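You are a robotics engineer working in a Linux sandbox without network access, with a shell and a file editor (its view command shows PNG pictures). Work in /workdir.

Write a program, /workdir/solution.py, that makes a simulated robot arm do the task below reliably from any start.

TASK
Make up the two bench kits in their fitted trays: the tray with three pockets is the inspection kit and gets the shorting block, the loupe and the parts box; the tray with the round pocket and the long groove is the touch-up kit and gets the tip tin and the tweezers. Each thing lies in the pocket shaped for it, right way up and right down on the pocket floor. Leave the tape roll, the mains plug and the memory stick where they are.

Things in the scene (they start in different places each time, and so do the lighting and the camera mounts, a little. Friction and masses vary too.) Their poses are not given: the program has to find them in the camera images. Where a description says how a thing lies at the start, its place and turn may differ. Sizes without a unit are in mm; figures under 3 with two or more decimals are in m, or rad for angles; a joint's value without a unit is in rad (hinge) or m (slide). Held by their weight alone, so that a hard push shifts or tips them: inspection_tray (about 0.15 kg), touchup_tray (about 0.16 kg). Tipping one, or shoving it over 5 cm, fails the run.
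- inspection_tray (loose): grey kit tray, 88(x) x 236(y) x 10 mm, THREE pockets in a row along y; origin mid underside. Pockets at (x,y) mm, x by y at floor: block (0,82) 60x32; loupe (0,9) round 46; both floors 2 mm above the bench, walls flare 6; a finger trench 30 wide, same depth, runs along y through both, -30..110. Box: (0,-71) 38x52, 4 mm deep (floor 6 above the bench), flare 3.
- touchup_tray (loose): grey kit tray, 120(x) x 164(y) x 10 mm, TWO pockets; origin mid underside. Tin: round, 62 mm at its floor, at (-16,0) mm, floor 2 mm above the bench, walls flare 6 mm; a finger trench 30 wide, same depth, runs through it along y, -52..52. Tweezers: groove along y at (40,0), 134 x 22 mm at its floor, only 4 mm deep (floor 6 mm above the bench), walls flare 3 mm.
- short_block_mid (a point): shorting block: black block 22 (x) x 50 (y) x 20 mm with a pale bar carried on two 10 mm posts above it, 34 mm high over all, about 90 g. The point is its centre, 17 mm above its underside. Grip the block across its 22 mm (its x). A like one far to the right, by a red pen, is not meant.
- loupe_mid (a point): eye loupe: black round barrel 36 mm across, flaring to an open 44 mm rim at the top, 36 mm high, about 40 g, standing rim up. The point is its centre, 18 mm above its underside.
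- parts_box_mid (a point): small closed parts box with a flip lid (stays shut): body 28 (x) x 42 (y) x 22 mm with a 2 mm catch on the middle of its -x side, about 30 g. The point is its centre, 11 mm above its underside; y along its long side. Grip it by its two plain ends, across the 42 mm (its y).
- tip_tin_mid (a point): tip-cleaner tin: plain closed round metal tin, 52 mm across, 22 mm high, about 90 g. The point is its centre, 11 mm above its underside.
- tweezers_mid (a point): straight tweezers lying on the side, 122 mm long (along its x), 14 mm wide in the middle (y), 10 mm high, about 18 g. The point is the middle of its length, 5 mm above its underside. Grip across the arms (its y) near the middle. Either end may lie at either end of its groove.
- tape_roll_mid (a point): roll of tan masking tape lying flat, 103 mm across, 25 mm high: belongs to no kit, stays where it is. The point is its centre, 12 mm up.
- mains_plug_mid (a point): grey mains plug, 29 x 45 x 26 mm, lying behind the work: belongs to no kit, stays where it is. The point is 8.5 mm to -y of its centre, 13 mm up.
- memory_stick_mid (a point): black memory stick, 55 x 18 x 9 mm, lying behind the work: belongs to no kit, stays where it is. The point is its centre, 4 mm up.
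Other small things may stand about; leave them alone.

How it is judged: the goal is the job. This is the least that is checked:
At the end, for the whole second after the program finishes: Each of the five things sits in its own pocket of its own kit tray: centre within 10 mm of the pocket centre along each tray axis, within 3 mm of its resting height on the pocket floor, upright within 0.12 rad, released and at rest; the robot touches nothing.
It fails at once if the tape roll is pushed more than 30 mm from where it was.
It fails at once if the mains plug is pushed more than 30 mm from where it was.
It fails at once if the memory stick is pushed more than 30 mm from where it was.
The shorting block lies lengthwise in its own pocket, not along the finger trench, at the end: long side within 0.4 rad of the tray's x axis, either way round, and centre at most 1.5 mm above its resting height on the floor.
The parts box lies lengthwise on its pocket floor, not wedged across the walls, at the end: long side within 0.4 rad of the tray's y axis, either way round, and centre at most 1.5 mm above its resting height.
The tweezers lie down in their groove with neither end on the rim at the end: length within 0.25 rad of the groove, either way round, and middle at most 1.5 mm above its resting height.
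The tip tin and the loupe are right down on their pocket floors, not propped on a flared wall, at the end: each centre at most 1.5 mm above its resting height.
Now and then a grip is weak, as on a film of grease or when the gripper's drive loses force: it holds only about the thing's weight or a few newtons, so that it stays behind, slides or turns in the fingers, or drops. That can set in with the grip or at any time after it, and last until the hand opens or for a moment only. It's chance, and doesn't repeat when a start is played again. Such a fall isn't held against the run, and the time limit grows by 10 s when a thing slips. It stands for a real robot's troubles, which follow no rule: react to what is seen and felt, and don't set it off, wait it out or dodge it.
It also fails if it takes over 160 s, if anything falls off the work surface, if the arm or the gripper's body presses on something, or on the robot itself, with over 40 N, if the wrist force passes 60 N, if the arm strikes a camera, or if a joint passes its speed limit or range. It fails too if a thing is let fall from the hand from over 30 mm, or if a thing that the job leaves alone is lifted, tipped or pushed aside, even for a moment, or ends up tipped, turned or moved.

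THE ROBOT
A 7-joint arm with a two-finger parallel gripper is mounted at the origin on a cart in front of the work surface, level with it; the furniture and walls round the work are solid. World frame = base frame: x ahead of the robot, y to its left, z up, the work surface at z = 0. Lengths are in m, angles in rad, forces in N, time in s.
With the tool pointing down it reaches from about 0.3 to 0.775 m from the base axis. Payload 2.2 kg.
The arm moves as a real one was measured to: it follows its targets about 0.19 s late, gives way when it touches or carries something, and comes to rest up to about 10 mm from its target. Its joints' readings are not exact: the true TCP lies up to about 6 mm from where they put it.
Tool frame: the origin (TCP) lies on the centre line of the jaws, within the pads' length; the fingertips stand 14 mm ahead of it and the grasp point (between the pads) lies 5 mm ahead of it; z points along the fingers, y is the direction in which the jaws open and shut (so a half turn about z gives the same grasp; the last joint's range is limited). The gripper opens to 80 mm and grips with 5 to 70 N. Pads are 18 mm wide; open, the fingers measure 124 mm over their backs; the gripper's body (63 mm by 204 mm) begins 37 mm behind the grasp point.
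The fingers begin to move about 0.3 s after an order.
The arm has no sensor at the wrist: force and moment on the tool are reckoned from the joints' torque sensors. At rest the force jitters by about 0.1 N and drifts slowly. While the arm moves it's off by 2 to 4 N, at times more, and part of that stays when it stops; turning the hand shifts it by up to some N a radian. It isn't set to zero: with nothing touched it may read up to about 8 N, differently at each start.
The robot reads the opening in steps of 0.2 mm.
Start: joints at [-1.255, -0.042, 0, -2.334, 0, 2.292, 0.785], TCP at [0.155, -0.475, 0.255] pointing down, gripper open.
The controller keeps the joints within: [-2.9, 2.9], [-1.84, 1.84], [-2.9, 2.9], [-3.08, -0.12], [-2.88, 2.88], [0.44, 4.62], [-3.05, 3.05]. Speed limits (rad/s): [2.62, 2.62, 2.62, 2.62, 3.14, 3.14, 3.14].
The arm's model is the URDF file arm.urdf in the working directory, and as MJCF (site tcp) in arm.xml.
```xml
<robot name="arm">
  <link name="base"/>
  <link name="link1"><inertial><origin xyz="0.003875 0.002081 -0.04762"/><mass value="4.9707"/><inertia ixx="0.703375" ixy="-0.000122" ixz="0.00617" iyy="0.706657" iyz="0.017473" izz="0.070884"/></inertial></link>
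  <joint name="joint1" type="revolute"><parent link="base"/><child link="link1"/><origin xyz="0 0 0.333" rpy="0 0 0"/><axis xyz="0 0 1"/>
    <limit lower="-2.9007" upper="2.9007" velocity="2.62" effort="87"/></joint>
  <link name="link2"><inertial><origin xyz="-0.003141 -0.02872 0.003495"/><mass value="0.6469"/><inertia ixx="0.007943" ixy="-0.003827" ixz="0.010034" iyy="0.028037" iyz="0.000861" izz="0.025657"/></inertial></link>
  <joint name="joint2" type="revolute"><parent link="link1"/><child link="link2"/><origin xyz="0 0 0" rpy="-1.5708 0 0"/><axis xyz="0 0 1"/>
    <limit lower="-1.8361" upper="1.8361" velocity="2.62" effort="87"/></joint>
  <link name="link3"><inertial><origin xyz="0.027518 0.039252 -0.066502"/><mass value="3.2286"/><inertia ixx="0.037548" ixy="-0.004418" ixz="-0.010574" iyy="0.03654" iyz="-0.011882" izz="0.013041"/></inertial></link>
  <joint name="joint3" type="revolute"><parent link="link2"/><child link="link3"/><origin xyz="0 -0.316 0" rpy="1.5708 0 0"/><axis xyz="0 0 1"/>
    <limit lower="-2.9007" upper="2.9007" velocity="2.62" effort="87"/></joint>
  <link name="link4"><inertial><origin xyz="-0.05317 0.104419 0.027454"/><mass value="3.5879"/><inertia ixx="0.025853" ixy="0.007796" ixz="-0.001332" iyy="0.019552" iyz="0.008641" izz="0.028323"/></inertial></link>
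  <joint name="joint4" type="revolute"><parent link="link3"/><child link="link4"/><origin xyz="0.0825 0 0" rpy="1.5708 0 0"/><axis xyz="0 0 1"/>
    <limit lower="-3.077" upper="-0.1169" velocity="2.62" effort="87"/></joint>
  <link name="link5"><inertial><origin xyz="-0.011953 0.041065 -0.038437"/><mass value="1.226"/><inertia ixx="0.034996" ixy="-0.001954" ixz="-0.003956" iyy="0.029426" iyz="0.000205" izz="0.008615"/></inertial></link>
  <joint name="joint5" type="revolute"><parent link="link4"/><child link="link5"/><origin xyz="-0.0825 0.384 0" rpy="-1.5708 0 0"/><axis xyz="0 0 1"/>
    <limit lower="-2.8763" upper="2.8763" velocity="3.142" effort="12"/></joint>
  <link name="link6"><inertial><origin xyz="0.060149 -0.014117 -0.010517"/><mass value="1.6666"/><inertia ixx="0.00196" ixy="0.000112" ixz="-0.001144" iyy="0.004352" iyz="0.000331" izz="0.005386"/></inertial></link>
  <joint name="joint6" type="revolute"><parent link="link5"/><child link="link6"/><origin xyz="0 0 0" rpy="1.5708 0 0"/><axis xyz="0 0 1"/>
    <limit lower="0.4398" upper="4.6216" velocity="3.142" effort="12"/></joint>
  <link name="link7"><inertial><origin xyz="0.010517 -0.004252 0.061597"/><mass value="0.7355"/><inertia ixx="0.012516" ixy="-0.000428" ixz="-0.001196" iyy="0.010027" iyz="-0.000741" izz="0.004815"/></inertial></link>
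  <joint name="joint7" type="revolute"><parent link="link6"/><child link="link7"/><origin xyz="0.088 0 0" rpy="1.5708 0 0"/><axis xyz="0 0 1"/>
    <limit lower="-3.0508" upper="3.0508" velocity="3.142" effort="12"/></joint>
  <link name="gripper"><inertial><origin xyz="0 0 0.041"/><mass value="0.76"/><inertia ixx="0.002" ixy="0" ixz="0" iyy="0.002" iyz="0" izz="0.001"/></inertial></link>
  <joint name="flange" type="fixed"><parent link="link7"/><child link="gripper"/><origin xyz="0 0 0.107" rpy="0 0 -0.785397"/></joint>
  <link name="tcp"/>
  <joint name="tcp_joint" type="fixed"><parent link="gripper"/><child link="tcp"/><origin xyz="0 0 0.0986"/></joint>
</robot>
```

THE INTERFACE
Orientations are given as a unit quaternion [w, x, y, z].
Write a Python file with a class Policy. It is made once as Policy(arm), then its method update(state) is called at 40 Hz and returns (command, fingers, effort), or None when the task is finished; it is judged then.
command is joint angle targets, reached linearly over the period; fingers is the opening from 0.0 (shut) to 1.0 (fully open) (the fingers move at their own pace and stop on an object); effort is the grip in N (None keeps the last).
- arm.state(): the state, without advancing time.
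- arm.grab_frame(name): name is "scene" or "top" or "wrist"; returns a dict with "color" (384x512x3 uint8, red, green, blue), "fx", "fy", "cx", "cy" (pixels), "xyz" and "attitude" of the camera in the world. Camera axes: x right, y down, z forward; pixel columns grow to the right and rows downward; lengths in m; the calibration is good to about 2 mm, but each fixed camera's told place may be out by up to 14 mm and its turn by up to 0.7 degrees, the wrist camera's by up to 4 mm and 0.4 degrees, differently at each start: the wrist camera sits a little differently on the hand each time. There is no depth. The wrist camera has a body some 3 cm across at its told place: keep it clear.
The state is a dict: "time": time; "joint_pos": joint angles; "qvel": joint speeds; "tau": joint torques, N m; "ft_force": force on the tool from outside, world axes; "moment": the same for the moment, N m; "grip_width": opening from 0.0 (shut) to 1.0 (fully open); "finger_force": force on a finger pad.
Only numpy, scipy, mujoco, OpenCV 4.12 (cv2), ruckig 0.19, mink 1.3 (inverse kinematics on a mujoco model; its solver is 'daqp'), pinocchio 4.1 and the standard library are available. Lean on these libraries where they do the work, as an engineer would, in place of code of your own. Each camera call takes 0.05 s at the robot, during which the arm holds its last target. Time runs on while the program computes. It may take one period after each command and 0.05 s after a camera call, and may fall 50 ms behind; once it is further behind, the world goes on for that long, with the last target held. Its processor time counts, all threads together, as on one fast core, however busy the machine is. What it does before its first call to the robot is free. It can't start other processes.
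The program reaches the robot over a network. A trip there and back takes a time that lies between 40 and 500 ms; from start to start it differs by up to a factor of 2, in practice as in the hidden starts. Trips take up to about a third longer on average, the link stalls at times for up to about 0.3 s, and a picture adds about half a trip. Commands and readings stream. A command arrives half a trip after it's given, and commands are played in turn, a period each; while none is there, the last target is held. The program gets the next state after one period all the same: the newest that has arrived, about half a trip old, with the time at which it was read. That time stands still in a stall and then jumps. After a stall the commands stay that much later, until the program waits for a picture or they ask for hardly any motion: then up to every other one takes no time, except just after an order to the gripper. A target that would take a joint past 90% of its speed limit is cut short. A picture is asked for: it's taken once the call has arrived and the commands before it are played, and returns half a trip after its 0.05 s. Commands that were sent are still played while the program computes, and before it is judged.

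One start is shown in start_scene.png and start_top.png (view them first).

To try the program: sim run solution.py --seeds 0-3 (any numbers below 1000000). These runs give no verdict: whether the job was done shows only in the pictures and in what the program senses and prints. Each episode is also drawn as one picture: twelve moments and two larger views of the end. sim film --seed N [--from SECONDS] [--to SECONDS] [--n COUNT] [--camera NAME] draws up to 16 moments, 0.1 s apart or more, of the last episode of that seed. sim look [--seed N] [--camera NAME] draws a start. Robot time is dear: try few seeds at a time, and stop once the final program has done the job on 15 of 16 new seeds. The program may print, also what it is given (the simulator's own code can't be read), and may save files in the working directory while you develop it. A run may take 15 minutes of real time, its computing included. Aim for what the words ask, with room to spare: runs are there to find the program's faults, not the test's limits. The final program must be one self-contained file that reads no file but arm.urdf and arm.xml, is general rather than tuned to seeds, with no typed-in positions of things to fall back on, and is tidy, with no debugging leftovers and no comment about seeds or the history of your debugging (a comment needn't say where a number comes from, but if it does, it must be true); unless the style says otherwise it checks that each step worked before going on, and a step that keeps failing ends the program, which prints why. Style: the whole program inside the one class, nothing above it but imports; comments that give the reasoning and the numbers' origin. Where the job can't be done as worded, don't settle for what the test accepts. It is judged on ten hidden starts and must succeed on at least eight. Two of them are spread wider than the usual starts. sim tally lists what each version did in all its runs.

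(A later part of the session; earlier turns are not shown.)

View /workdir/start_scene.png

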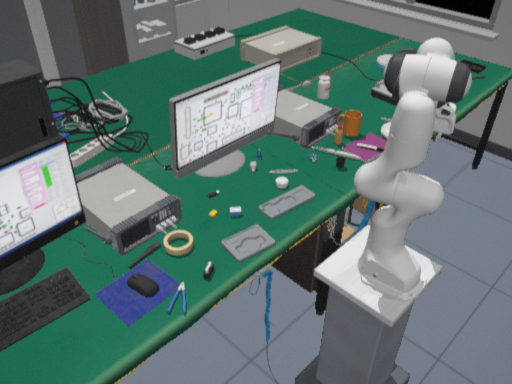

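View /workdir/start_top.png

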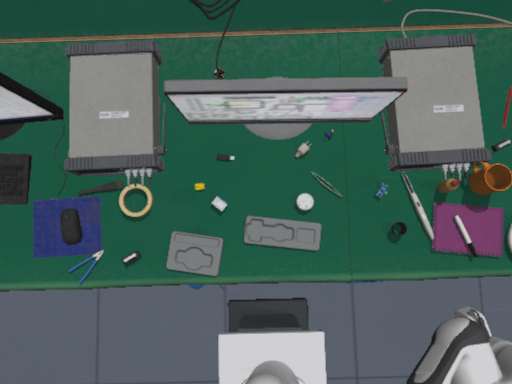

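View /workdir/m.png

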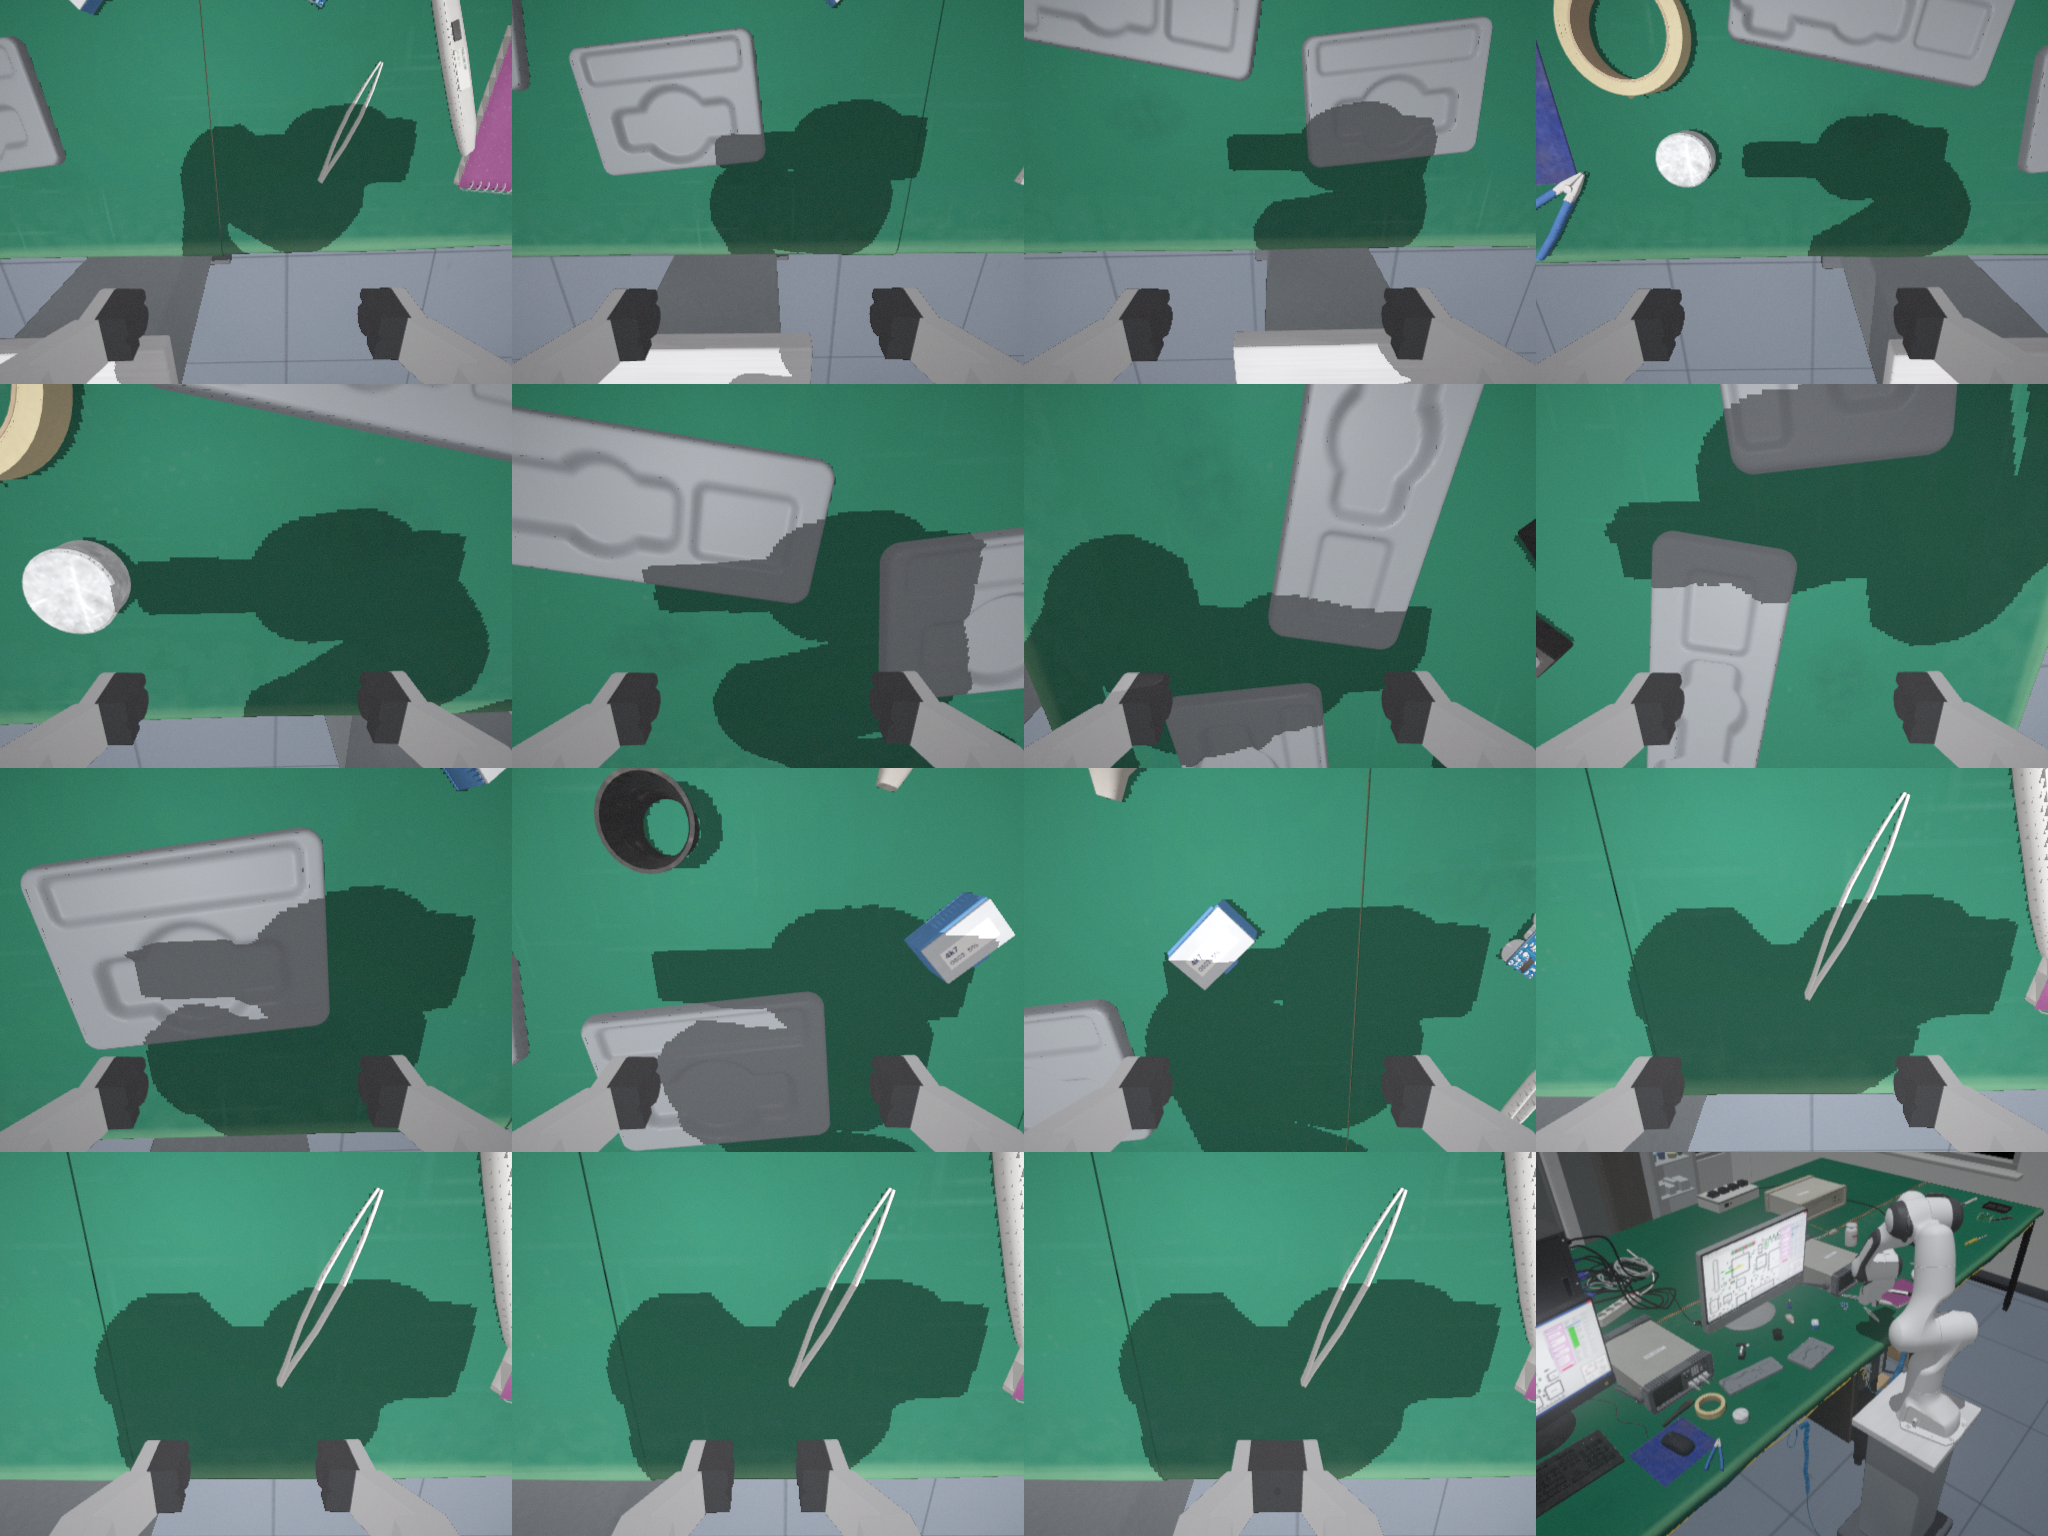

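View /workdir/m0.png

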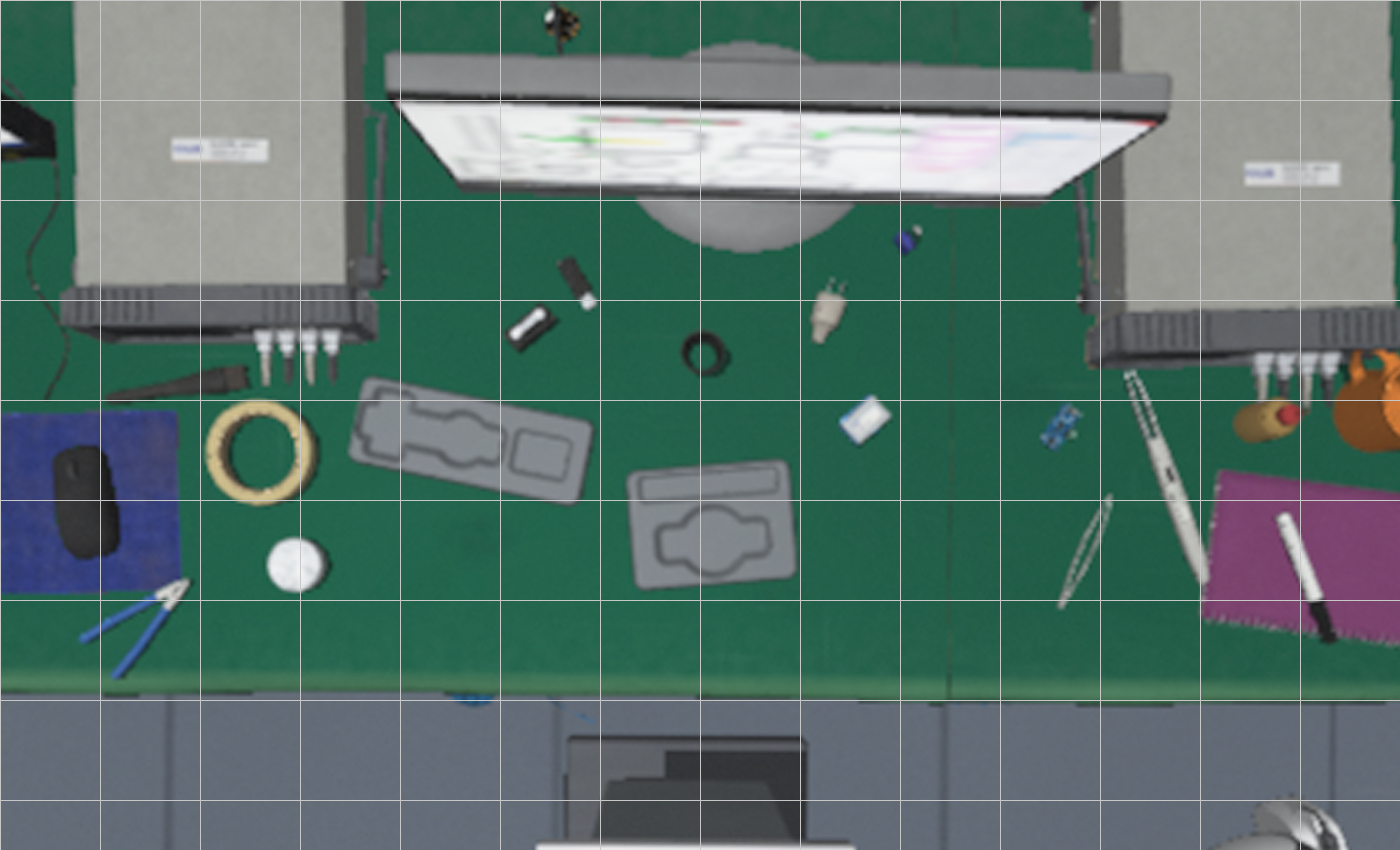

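```bash
cd /workdir; cat > an2.py <<'E'
import pickle,numpy as np,cv2,sys
np.set_printoptions(precision=4,suppress=True,linewidth=200)
log,fr=pickle.load(open('data/p1_0.pkl','rb'))
t=np.array([l[0]['time'] for l in log]);q=np.array([l[0]['joint_pos'] for l in log]);c=np.array([l[1] for l in log]);v=np.array([l[0]['qvel'] for l in log])
for f in fr[3:15]:
    i=np.searchsorted(t,f['st']['time'])-1
    print(((c[i]-q[i])*1e3).round(1), np.sign(c[i-50]-c[i-56]))
for j in [0,1,2,3,5,6]:
    best=[]
    for D in range(2,14):
        e=c[:-D,j]-q[D:,j]; vv=v[D:,j]; k=abs(vv)>.01
        A=np.c_[vv,np.sign(vv),np.ones(len(vv)),np.gradient(vv)*40][k]
        x=np.linalg.lstsq(A,e[k],rcond=None)[0]; best.append((np.std(A@x-e[k]),D,x))
    print(j,min(best,key=lambda b:b[0]))
img=np.full((1400,1900,3),255,np.uint8)
D=8
for r,j in enumerate([0,1,2,3,5,6]):
    y0=r*230+115
    cv2.line(img,(0,y0),(1900,y0),(0,0,0))
    for k in(-20,20):cv2.line(img,(0,y0+k*3),(1900,y0+k*3),(200,200,200))
    e=c[:-D,j]-q[D:,j]-0.07*v[D:,j]
    cv2.polylines(img,[np.c_[np.arange(len(e)),y0-e*3000].astype('i4')],False,(0,0,255))
    cv2.polylines(img,[np.c_[np.arange(len(e)),y0-np.tanh(v[D:,j]*10)*100].astype('i4')],False,(255,0,0))
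cv2.imwrite('m.png',img)
cv2.imwrite('m1.png',np.vstack([cv2.resize(fr[k]['color'][20:260,100:420,::-1],None,fx=3.5,fy=3.5,interpolation=cv2.INTER_CUBIC) for k in (1,-1)]))
E
python an2.py
```

View /workdir/m.png

View /workdir/m1.png

```text
[  7.3  13.8 -12.5   5.4  -0.   17.1 -17.8] [ 1.  1. -1.  1.  1. -1. -1.]
[  8.4 -18.4 -10.5 -27.9  -0.   29.    9.3] [ 1. -1. -1. -1.  1.  1.  1.]
[ 9.9  2.6 -9.6 -3.2 -0.  20.8 11. ] [ 1.  1.  1.  1. -1. -1.  1.]
[  9.    9.1  -7.3  14.5  -0.  -22.4  13.2] [ 1.  1.  1.  1.  1. -1.  1.]
[ 9.   3.7 -7.1 -1.2 -0.  16.8 13.2] [ 1.  1.  1.  1. -1.  1.  1.]
[ 2.4 15.3  0.4  8.8 -0.   8.2 -8.6] [-1.  1.  1.  1.  1. -1. -1.]
[  2.4  15.3   0.4   8.5  -0.    8.2 -12.8] [ 1.  1. -1.  1.  1. -1. -1.]
[ 2.4 14.2  0.4  8.5 -0.   8.2 14.9] [-1.  1.  1.  1. -1. -1.  1.]
[ -3.9 -18.8   3.7 -28.5  -0.   27.8 -14.9] [-1. -1.  1. -1. -1.  1. -1.]
[  5.4   9.3  -1.8  14.   -0.  -22.6   5.1] [ 1.  1.  1.  1.  1. -1.  1.]
[  0.4  13.3  -0.4  17.8  -0.  -22.9 -11.8] [-1.  1. -1.  1.  1. -1. -1.]
[ -0.2 -16.4  -1.8 -28.6  -0.   27.7  -8.8] [-1. -1.  1. -1. -1.  1. -1.]
0 (np.float64(0.0163095176947917), 13, array([-0.0026,  0.0111, -0.0028,  0.0016]))
1 (np.float64(0.008201758132699102), 8, array([ 0.1589,  0.0207, -0.0038,  0.0147]))
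2 (np.float64(0.008120787282294312), 11, array([ 0.0693, -0.0021, -0.004 ,  0.0103]))
3 (np.float64(0.014442055307112994), 10, array([ 0.1311,  0.0185, -0.006 ,  0.001 ]))
5 (np.float64(0.005848741770480378), 9, array([ 0.0795,  0.0289, -0.0001,  0.0043]))
6 (np.float64(0.022350741978794168), 13, array([ 0.0066,  0.017 , -0.0072, -0.0042]))
```

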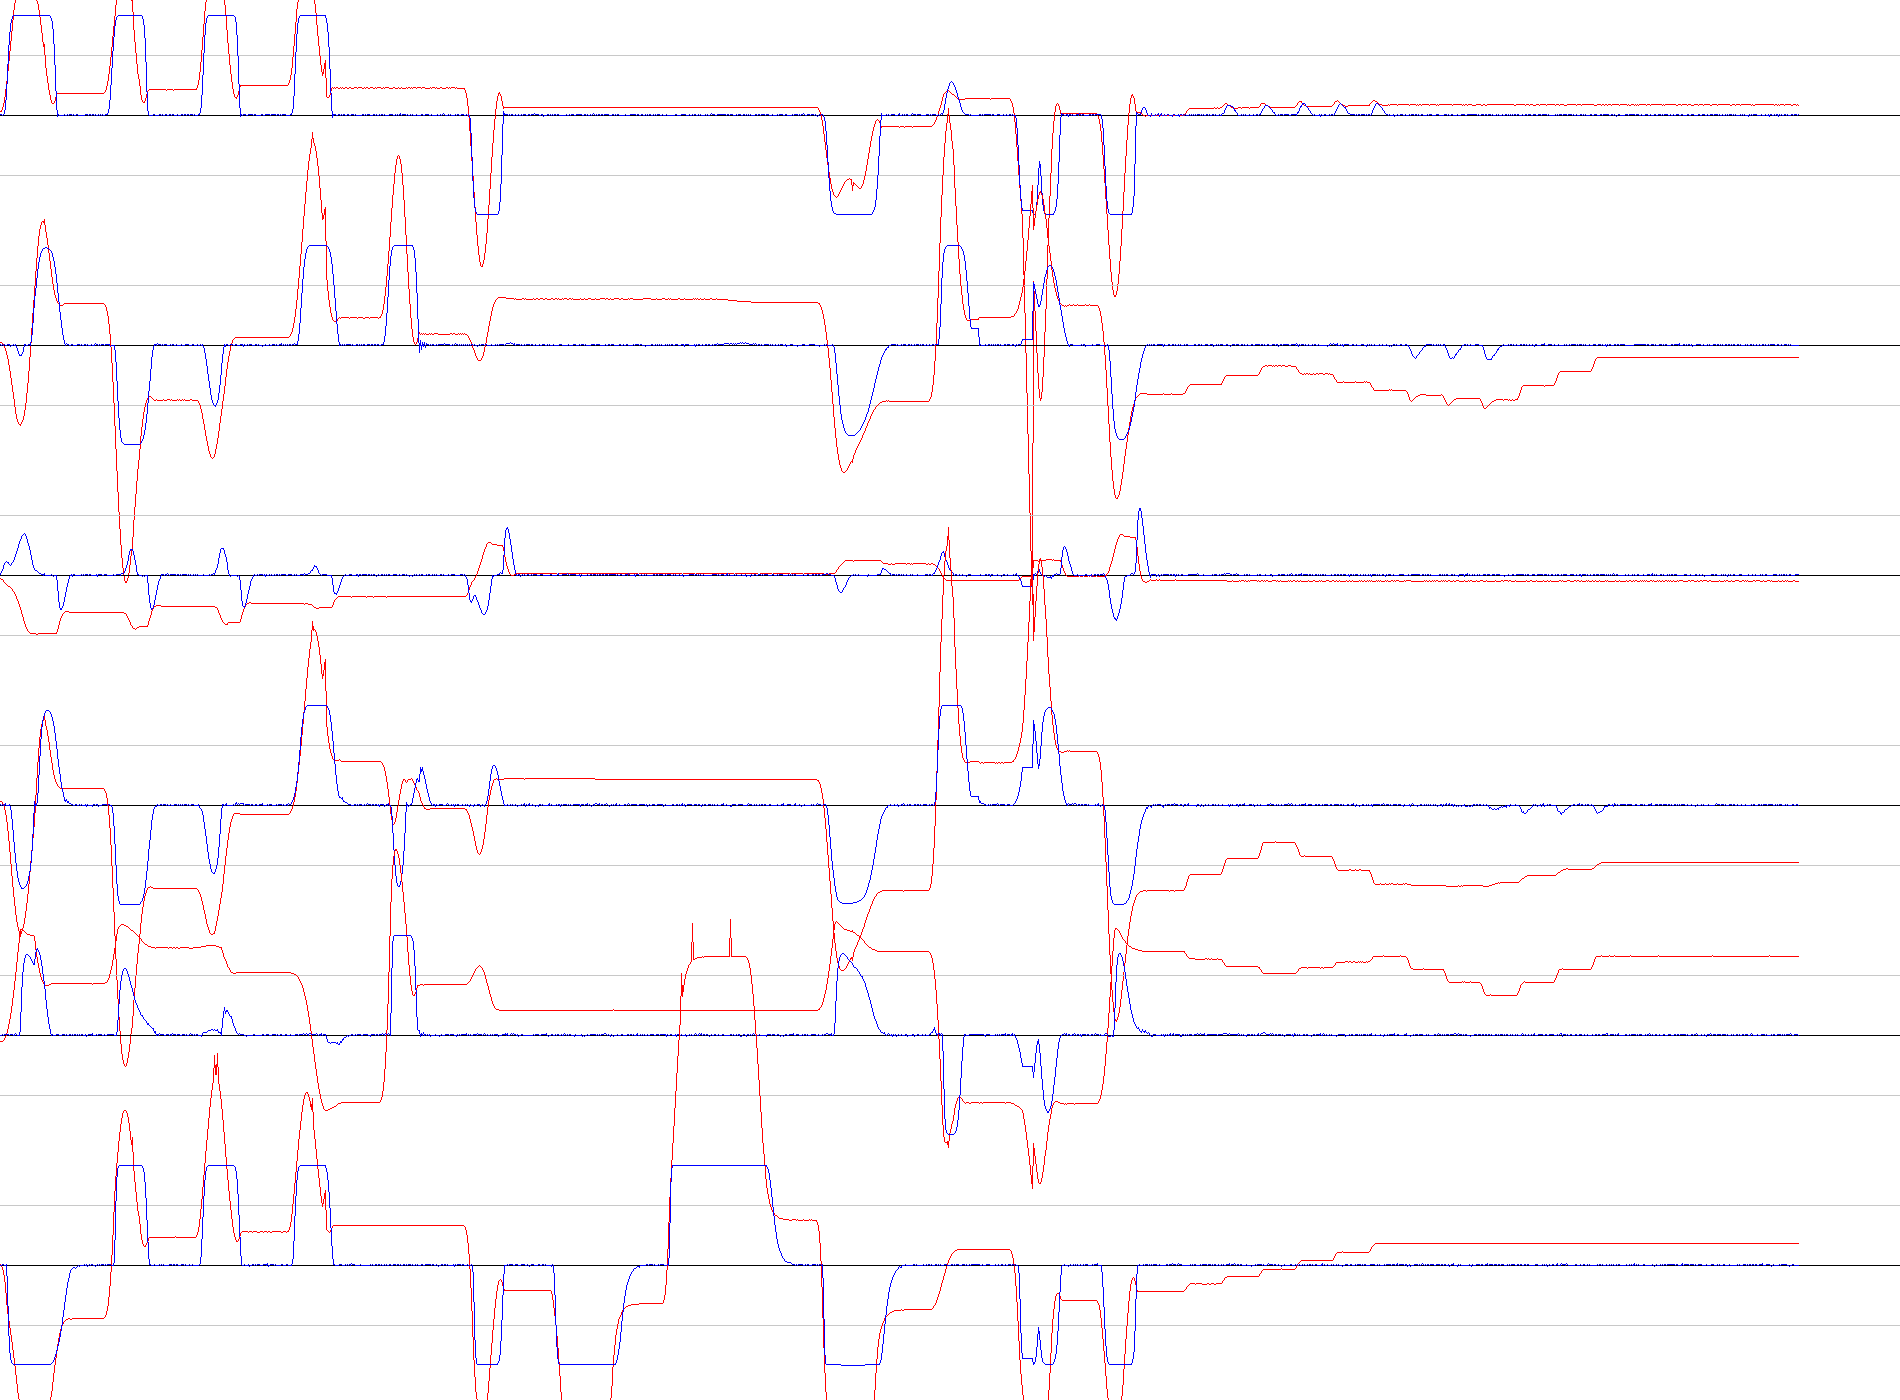

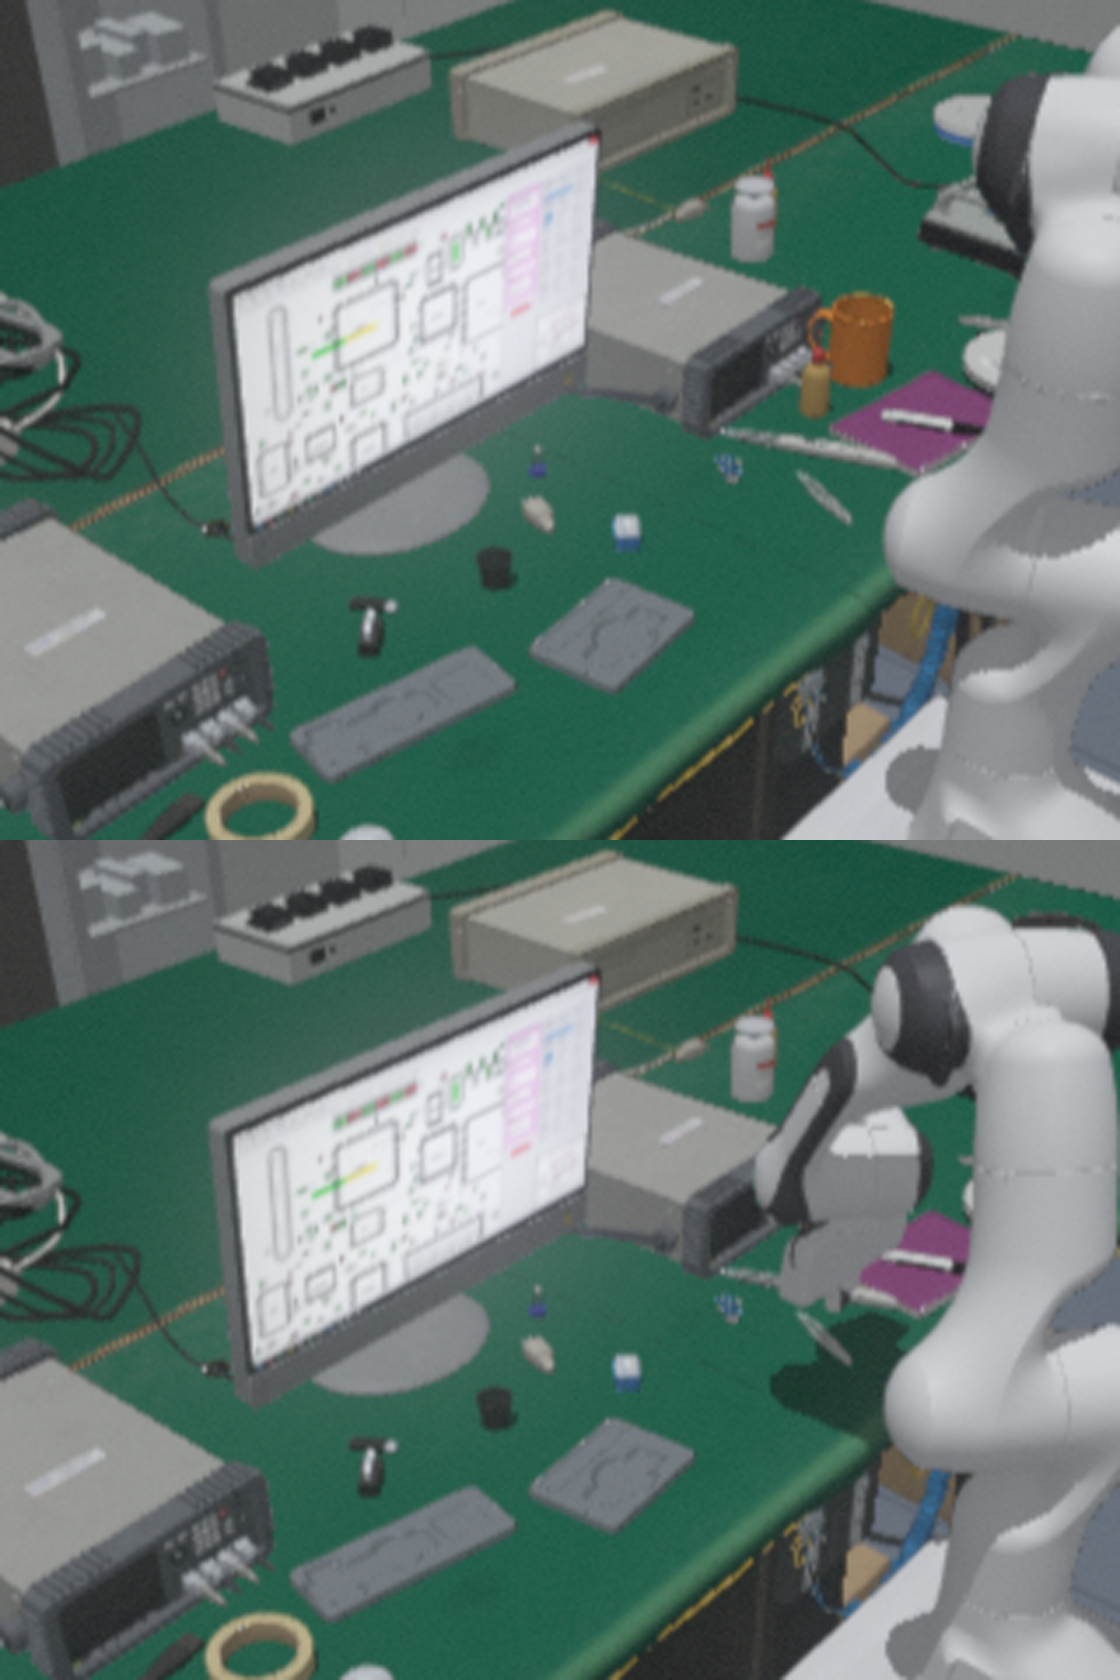

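```bash
cd /workdir; cat > an3.py <<'E'
import pickle,numpy as np,cv2,sys,mujoco
from scipy.spatial.transform import Rotation as Rot
np.set_printoptions(precision=3,suppress=True,linewidth=200)
log,fr=pickle.load(open('data/p1_0.pkl','rb'))
m=mujoco.MjModel.from_xml_path('arm.xml');d=mujoco.MjData(m)
t=np.array([l[0]['time'] for l in log]);q=np.array([l[0]['joint_pos'] for l in log]);c=np.array([l[1] for l in log]);v=np.array([l[0]['qvel'] for l in log]);tau=np.array([l[0]['tau'] for l in log])
def J(q,back=0.0986):
    d.qpos[:]=q;mujoco.mj_forward(m,d);a=np.zeros((3,7));b=a.copy();mujoco.mj_jac(m,d,a,b,d.site_xpos[0]-back*d.site_xmat[0].reshape(3,3)[:,2],m.site_bodyid[0]);return np.vstack([a,b])
Kq=np.diag([40,30,50,25,35,25,10.]);Kx=np.diag([750,750,750,15,15,15.])
for back in (0.0986,0):
  print(back)
  for i in [np.searchsorted(t,f['st']['time'])-1 for f in fr[3:15]]+list(range(1270,1650,29)):
    j=J(q[i],back);print((j.T@Kx@j+Kq)@(c[i]-q[i]),tau[i]-d.qfrc_bias)
def ray(f,u,v):
    R=Rot.from_quat(f['attitude'],scalar_first=True).as_matrix();return f['xyz'],R@[(u-f['cx'])/f['fx'],(v-f['cy'])/f['fy'],1]
def tri(XY,uv):
    o1=fr[0]['xyz'];d1=np.array([1-XY[1]/1000,.7-XY[0]/1000,0])-o1
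    o2,d2=ray(fr[1],100+uv[0]/3.5-.5,20+uv[1]/3.5-.5)
    s=np.linalg.lstsq(np.c_[d1,-d2],o2-o1,rcond=None)[0];return o1+s[0]*d1,o2+s[1]*d2
for n,a,b in [('mon TL',(390,97),(226,288)),('mon TR',(1166,118),(602,130)),('mon BL',(460,192),(252,565)),('mon BR',(1050,203),(586,388)),('scopeL top corner',(375,325),(265,640)),('scopeR top corner',(1090,345),(692,372)),('loupe',(706,353),(494,553)),('bottle',(1288,413),(819,354)),('cap',(917,232),(538,450)),('probe tip',(265,383),(220,757))]: print(n,*tri(a,b))
E
python an3.py
```

```text
0.0986
[-0.567  1.538 -1.485  0.06  -0.165  0.619 -0.365] [ 0.263 -2.59  -0.583  4.034  0.299  1.741 -0.184]
[-0.11  -0.534 -0.968 -2.169  0.132  0.476  0.262] [-0.149 -3.917 -1.056  2.941  0.415  2.304  0.405]
[ 0.309  0.031 -0.57   0.257  0.135  0.8    0.269] [-0.242 -2.88  -1.11   3.556  0.266  1.885  0.369]
[ 0.522  0.759 -0.201  0.445  0.129 -0.684  0.305] [-0.683 -1.948 -1.395  3.466  0.104  0.491  0.538]
[ 0.526  0.171 -0.179  0.195  0.111  0.612  0.296] [-1.873 -3.305 -2.893  3.278  0.227  1.873  0.621]
[ 0.846  1.846  0.776 -0.104 -0.18   0.148 -0.258] [-0.245 -2.949 -0.224  4.033 -0.06   1.764 -0.087]
[ 0.906  1.887  0.832 -0.166 -0.236  0.131 -0.364] [ 3.207 -3.548  3.705  4.86   0.47   1.853  0.033]
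[0.488 1.605 0.435 0.035 0.131 0.195 0.33 ] [-1.454 -1.065 -1.794 -0.218  0.187 -0.286  0.58 ]
[ 0.052 -0.865  0.391 -2.095 -0.195  0.557 -0.368] [-1.226 -4.519 -0.997  3.141  0.078  2.526 -0.131]
[ 1.009  1.234  0.716  0.086 -0.023 -0.825  0.07 ] [ 0.105 -3.213 -0.167  3.901  0.142  0.548  0.216]
[ 0.203  1.807  0.147  0.027 -0.152 -0.857 -0.296] [ 0.185 -3.261  0.2    4.327  0.08   0.69  -0.134]
[-0.331 -0.598 -0.431 -2.029 -0.078  0.502 -0.192] [ 0.469 -3.725  0.576  1.41   0.121  1.715 -0.224]
[ 0.819 -0.738  0.537 -0.312 -0.084  0.672 -0.077] [ 0.877 -3.51   0.845  2.432  0.145  1.544  0.088]
[ 0.865 -0.687  0.574 -0.744 -0.06   0.617 -0.023] [ 0.987 -4.249  1.001  3.102  0.463  1.779  0.082]
[ 0.277 -0.682  0.063 -0.825 -0.008  0.61   0.021] [ 0.671 -3.164  0.622  1.888  0.212  1.482  0.235]
[ 0.307 -0.637  0.087 -1.325  0.024  0.555  0.089] [ 0.596 -3.501  0.375  1.792  0.314  1.575  0.247]
[ 0.673 -0.584  0.402 -1.831  0.029  0.497  0.138] [ 0.849 -3.491  0.762  1.291  0.224  1.465  0.343]
[ 0.324 -1.543  0.096 -1.314  0.056  0.521  0.157] [ 0.819 -3.876  0.735  1.869  0.242  1.655  0.33 ]
[ 0.335 -0.887  0.109 -1.812  0.055  0.338  0.156] [ 0.281 -4.361  0.219  2.072  0.366  1.606  0.283]
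[ 0.334 -0.71   0.107 -2.043  0.055  0.154  0.156] [ 0.081 -4.201 -0.1    2.147  0.256  1.634  0.33 ]
[ 0.333 -0.875  0.105 -2.012  0.055  0.02   0.156] [ 0.337 -4.221  0.252  2.399  0.444  1.625  0.319]
[ 0.333  0.062  0.105 -2.363  0.055  0.039  0.156] [ 0.087 -4.041 -0.002  2.722  0.3    1.832  0.303]
[ 0.333  0.762  0.104 -2.557  0.055  0.106  0.156] [ 0.157 -4.68  -0.031  3.316  0.418  1.997  0.375]
[ 0.331  0.415  0.104 -2.11   0.055  0.231  0.156] [ 0.466 -3.36   0.435  2.154  0.34   1.728  0.423]
[ 0.329  1.032  0.1   -2.19   0.056  0.33   0.156] [ 0.553 -3.273  0.329  2.598  0.371  1.979  0.306]
[ 0.323  1.036  0.094 -2.193  0.056  0.329  0.157] [ 0.641 -3.434  0.511  2.587  0.444  1.956  0.339]
0
[-0.579  1.211 -1.507  0.586 -0.31   1.008 -0.365] [ 0.263 -2.59  -0.583  4.034  0.299  1.741 -0.184]
[-0.063 -0.238 -0.913 -1.997  0.097  0.326  0.262] [-0.149 -3.917 -1.056  2.941  0.415  2.304  0.405]
[ 0.362 -0.172 -0.523  0.823  0.155  1.113  0.269] [-0.242 -2.88  -1.11   3.556  0.266  1.885  0.369]
[ 0.512  0.748 -0.207  0.067  0.171 -0.778  0.305] [-0.683 -1.948 -1.395  3.466  0.104  0.491  0.538]
[ 0.441 -0.091 -0.251  0.702  0.138  0.857  0.296] [-1.873 -3.305 -2.893  3.278  0.227  1.873  0.621]
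[ 0.85   1.637  0.814  0.138 -0.127  0.354 -0.258] [-0.245 -2.949 -0.224  4.033 -0.06   1.764 -0.087]
[ 0.909  1.69   0.87   0.06  -0.183  0.326 -0.364] [ 3.207 -3.548  3.705  4.86   0.47   1.853  0.033]
[0.491 1.38  0.473 0.311 0.183 0.416 0.33 ] [-1.454 -1.065 -1.794 -0.218  0.187 -0.286  0.58 ]
[ 0.08  -0.673  0.421 -1.894 -0.195  0.337 -0.368] [-1.226 -4.519 -0.997  3.141  0.078  2.526 -0.131]
[ 0.988  1.412  0.747 -0.433  0.047 -0.956  0.07 ] [ 0.105 -3.213 -0.167  3.901  0.142  0.548  0.216]
[ 0.196  1.945  0.14  -0.443 -0.152 -0.947 -0.296] [ 0.185 -3.261  0.2    4.327  0.08   0.69  -0.134]
[-0.354 -0.395 -0.485 -1.923 -0.119  0.276 -0.192] [ 0.469 -3.725  0.576  1.41   0.121  1.715 -0.224]
[ 0.786 -0.856  0.539  0.106 -0.032  0.767 -0.077] [ 0.877 -3.51   0.845  2.432  0.145  1.544  0.088]
[ 0.832 -0.722  0.58  -0.413 -0.003  0.629 -0.023] [ 0.987 -4.249  1.001  3.102  0.463  1.779  0.082]
[ 0.246 -0.702  0.041 -0.507  0.006  0.606  0.021] [ 0.671 -3.164  0.622  1.888  0.212  1.482  0.235]
[ 0.276 -0.562  0.069 -1.102  0.044  0.457  0.089] [ 0.596 -3.501  0.375  1.792  0.314  1.575  0.247]
[ 0.64  -0.412  0.403 -1.705  0.079  0.303  0.138] [ 0.849 -3.491  0.762  1.291  0.224  1.465  0.343]
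[ 0.292 -1.369  0.079 -1.191  0.08   0.324  0.157] [ 0.819 -3.876  0.735  1.869  0.242  1.655  0.33 ]
[ 0.304 -0.632  0.094 -1.831  0.08   0.065  0.156] [ 0.281 -4.361  0.219  2.072  0.366  1.606  0.283]
[ 0.303 -0.371  0.092 -2.214  0.08  -0.199  0.156] [ 0.081 -4.201 -0.1    2.147  0.256  1.634  0.33 ]
[ 0.302 -0.476  0.09  -2.295  0.08  -0.387  0.156] [ 0.337 -4.221  0.252  2.399  0.444  1.625  0.319]
[ 0.303  0.418  0.091 -2.593  0.08  -0.326  0.156] [ 0.087 -4.041 -0.002  2.722  0.3    1.832  0.303]
[ 0.303  1.057  0.09  -2.7    0.08  -0.2    0.156] [ 0.157 -4.68  -0.031  3.316  0.418  1.997  0.375]
[ 0.302  0.629  0.089 -2.136  0.08   0.004  0.156] [ 0.466 -3.36   0.435  2.154  0.34   1.728  0.423]
[ 0.299  1.163  0.086 -2.098  0.08   0.183  0.156] [ 0.553 -3.273  0.329  2.598  0.371  1.979  0.306]
[ 0.293  1.167  0.079 -2.102  0.08   0.181  0.157] [ 0.641 -3.434  0.511  2.587  0.444  1.956  0.339]
mon TL [0.762 0.224 0.418] [0.748 0.212 0.411]
mon TR [ 0.754 -0.32   0.398] [ 0.736 -0.335  0.397]
mon BL [0.788 0.229 0.073] [0.774 0.215 0.067]
mon BR [ 0.789 -0.342  0.029] [ 0.778 -0.352  0.029]
scopeL top corner [0.661 0.307 0.081] [0.653 0.299 0.078]
scopeR top corner [ 0.64  -0.359  0.099] [ 0.623 -0.373  0.101]
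loupe [ 0.644 -0.005  0.021] [ 0.631 -0.017  0.02 ]
bottle [ 0.581 -0.563  0.054] [ 0.567 -0.575  0.057]
cap [ 0.767 -0.216  0.006] [ 0.753 -0.228  0.004]
probe tip [0.613 0.425 0.034] [0.599 0.412 0.029]
```

```bash
cd /workdir; mkdir -p looks; for i in 1 2 3 4; do cp pics/look_$i.png looks/$((i-1)).png; done; for s in $(seq 4 27); do cp pics/look_$((s+2)).png looks/$s.png; done
for s in $(seq 28 79); do p=$(sim look --seed $s --camera top | sed 's/picture: //'); cp $p looks/$s.png; done
cat > reg.py <<'E'
import pickle,numpy as np,cv2
from scipy.spatial.transform import Rotation as Rot
log,fr=pickle.load(open('data/p1_0.pkl','rb'));f=fr[0]
Rc=Rot.from_quat(f['attitude'],scalar_first=True).as_matrix()
ref=cv2.imread('looks/0.png');g=lambda i:cv2.cvtColor(i,cv2.COLOR_BGR2GRAY)
up=lambda i:cv2.resize(g(i),None,fx=2,fy=2,interpolation=cv2.INTER_CUBIC)
sift=cv2.SIFT_create(contrastThreshold=.02);k0,d0=sift.detectAndCompute(up(ref),None)
X,Y=np.meshgrid(np.arange(1.0,0.15,-.001),np.arange(.7,-.7,-.001),indexing='ij')
P=(np.stack([X,Y,0*X],-1)-f['xyz'])@Rc
U=np.stack([P[...,0]/P[...,2]*f['fx']+f['cx'],P[...,1]/P[...,2]*f['fy']+f['cy']],-1).astype('f4')
out=[];frames=[]
for s in range(80):
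    im=cv2.imread(f'looks/{s}.png');k,d=sift.detectAndCompute(up(im),None)
    mm=[a for a,b in cv2.BFMatcher().knnMatch(d0,d,k=2) if a.distance<.75*b.distance and k0[a.queryIdx].pt[1]<600]
    a=np.float32([k0[x.queryIdx].pt for x in mm])/2-.25;b=np.float32([k[x.trainIdx].pt for x in mm])/2-.25
    H,inl=cv2.findHomography(a,b,cv2.RANSAC,1.2)
    V=cv2.perspectiveTransform(U,H);out.append(cv2.remap(im,V[...,0],V[...,1],cv2.INTER_CUBIC))
    K=np.array([[f['fx'],0,f['cx']],[0,f['fy'],f['cy']],[0,0,1]])
    ok,r,t=cv2.solvePnP(np.stack([X,Y,0*X],-1)[250:700:100,200:1200:100].reshape(-1,3),V[250:700:100,200:1200:100].reshape(-1,2).astype('f8'),K,None)
    R=cv2.Rodrigues(r)[0].T
    frames.append(dict(f,color=im[...,::-1].copy(),xyz=-R@t.ravel(),attitude=Rot.from_matrix(R).as_quat(scalar_first=True),st=None))
pickle.dump(frames,open('looks/frames.pkl','wb'))
out=np.array(out);o=np.vstack([np.median(out,0),out.max(0)]).astype('u1');o[::100][:9]=200;o[850::100]=200;o[:,::100]=200
cv2.imwrite('m.png',o)
E
python reg.py
```

View /workdir/m.png

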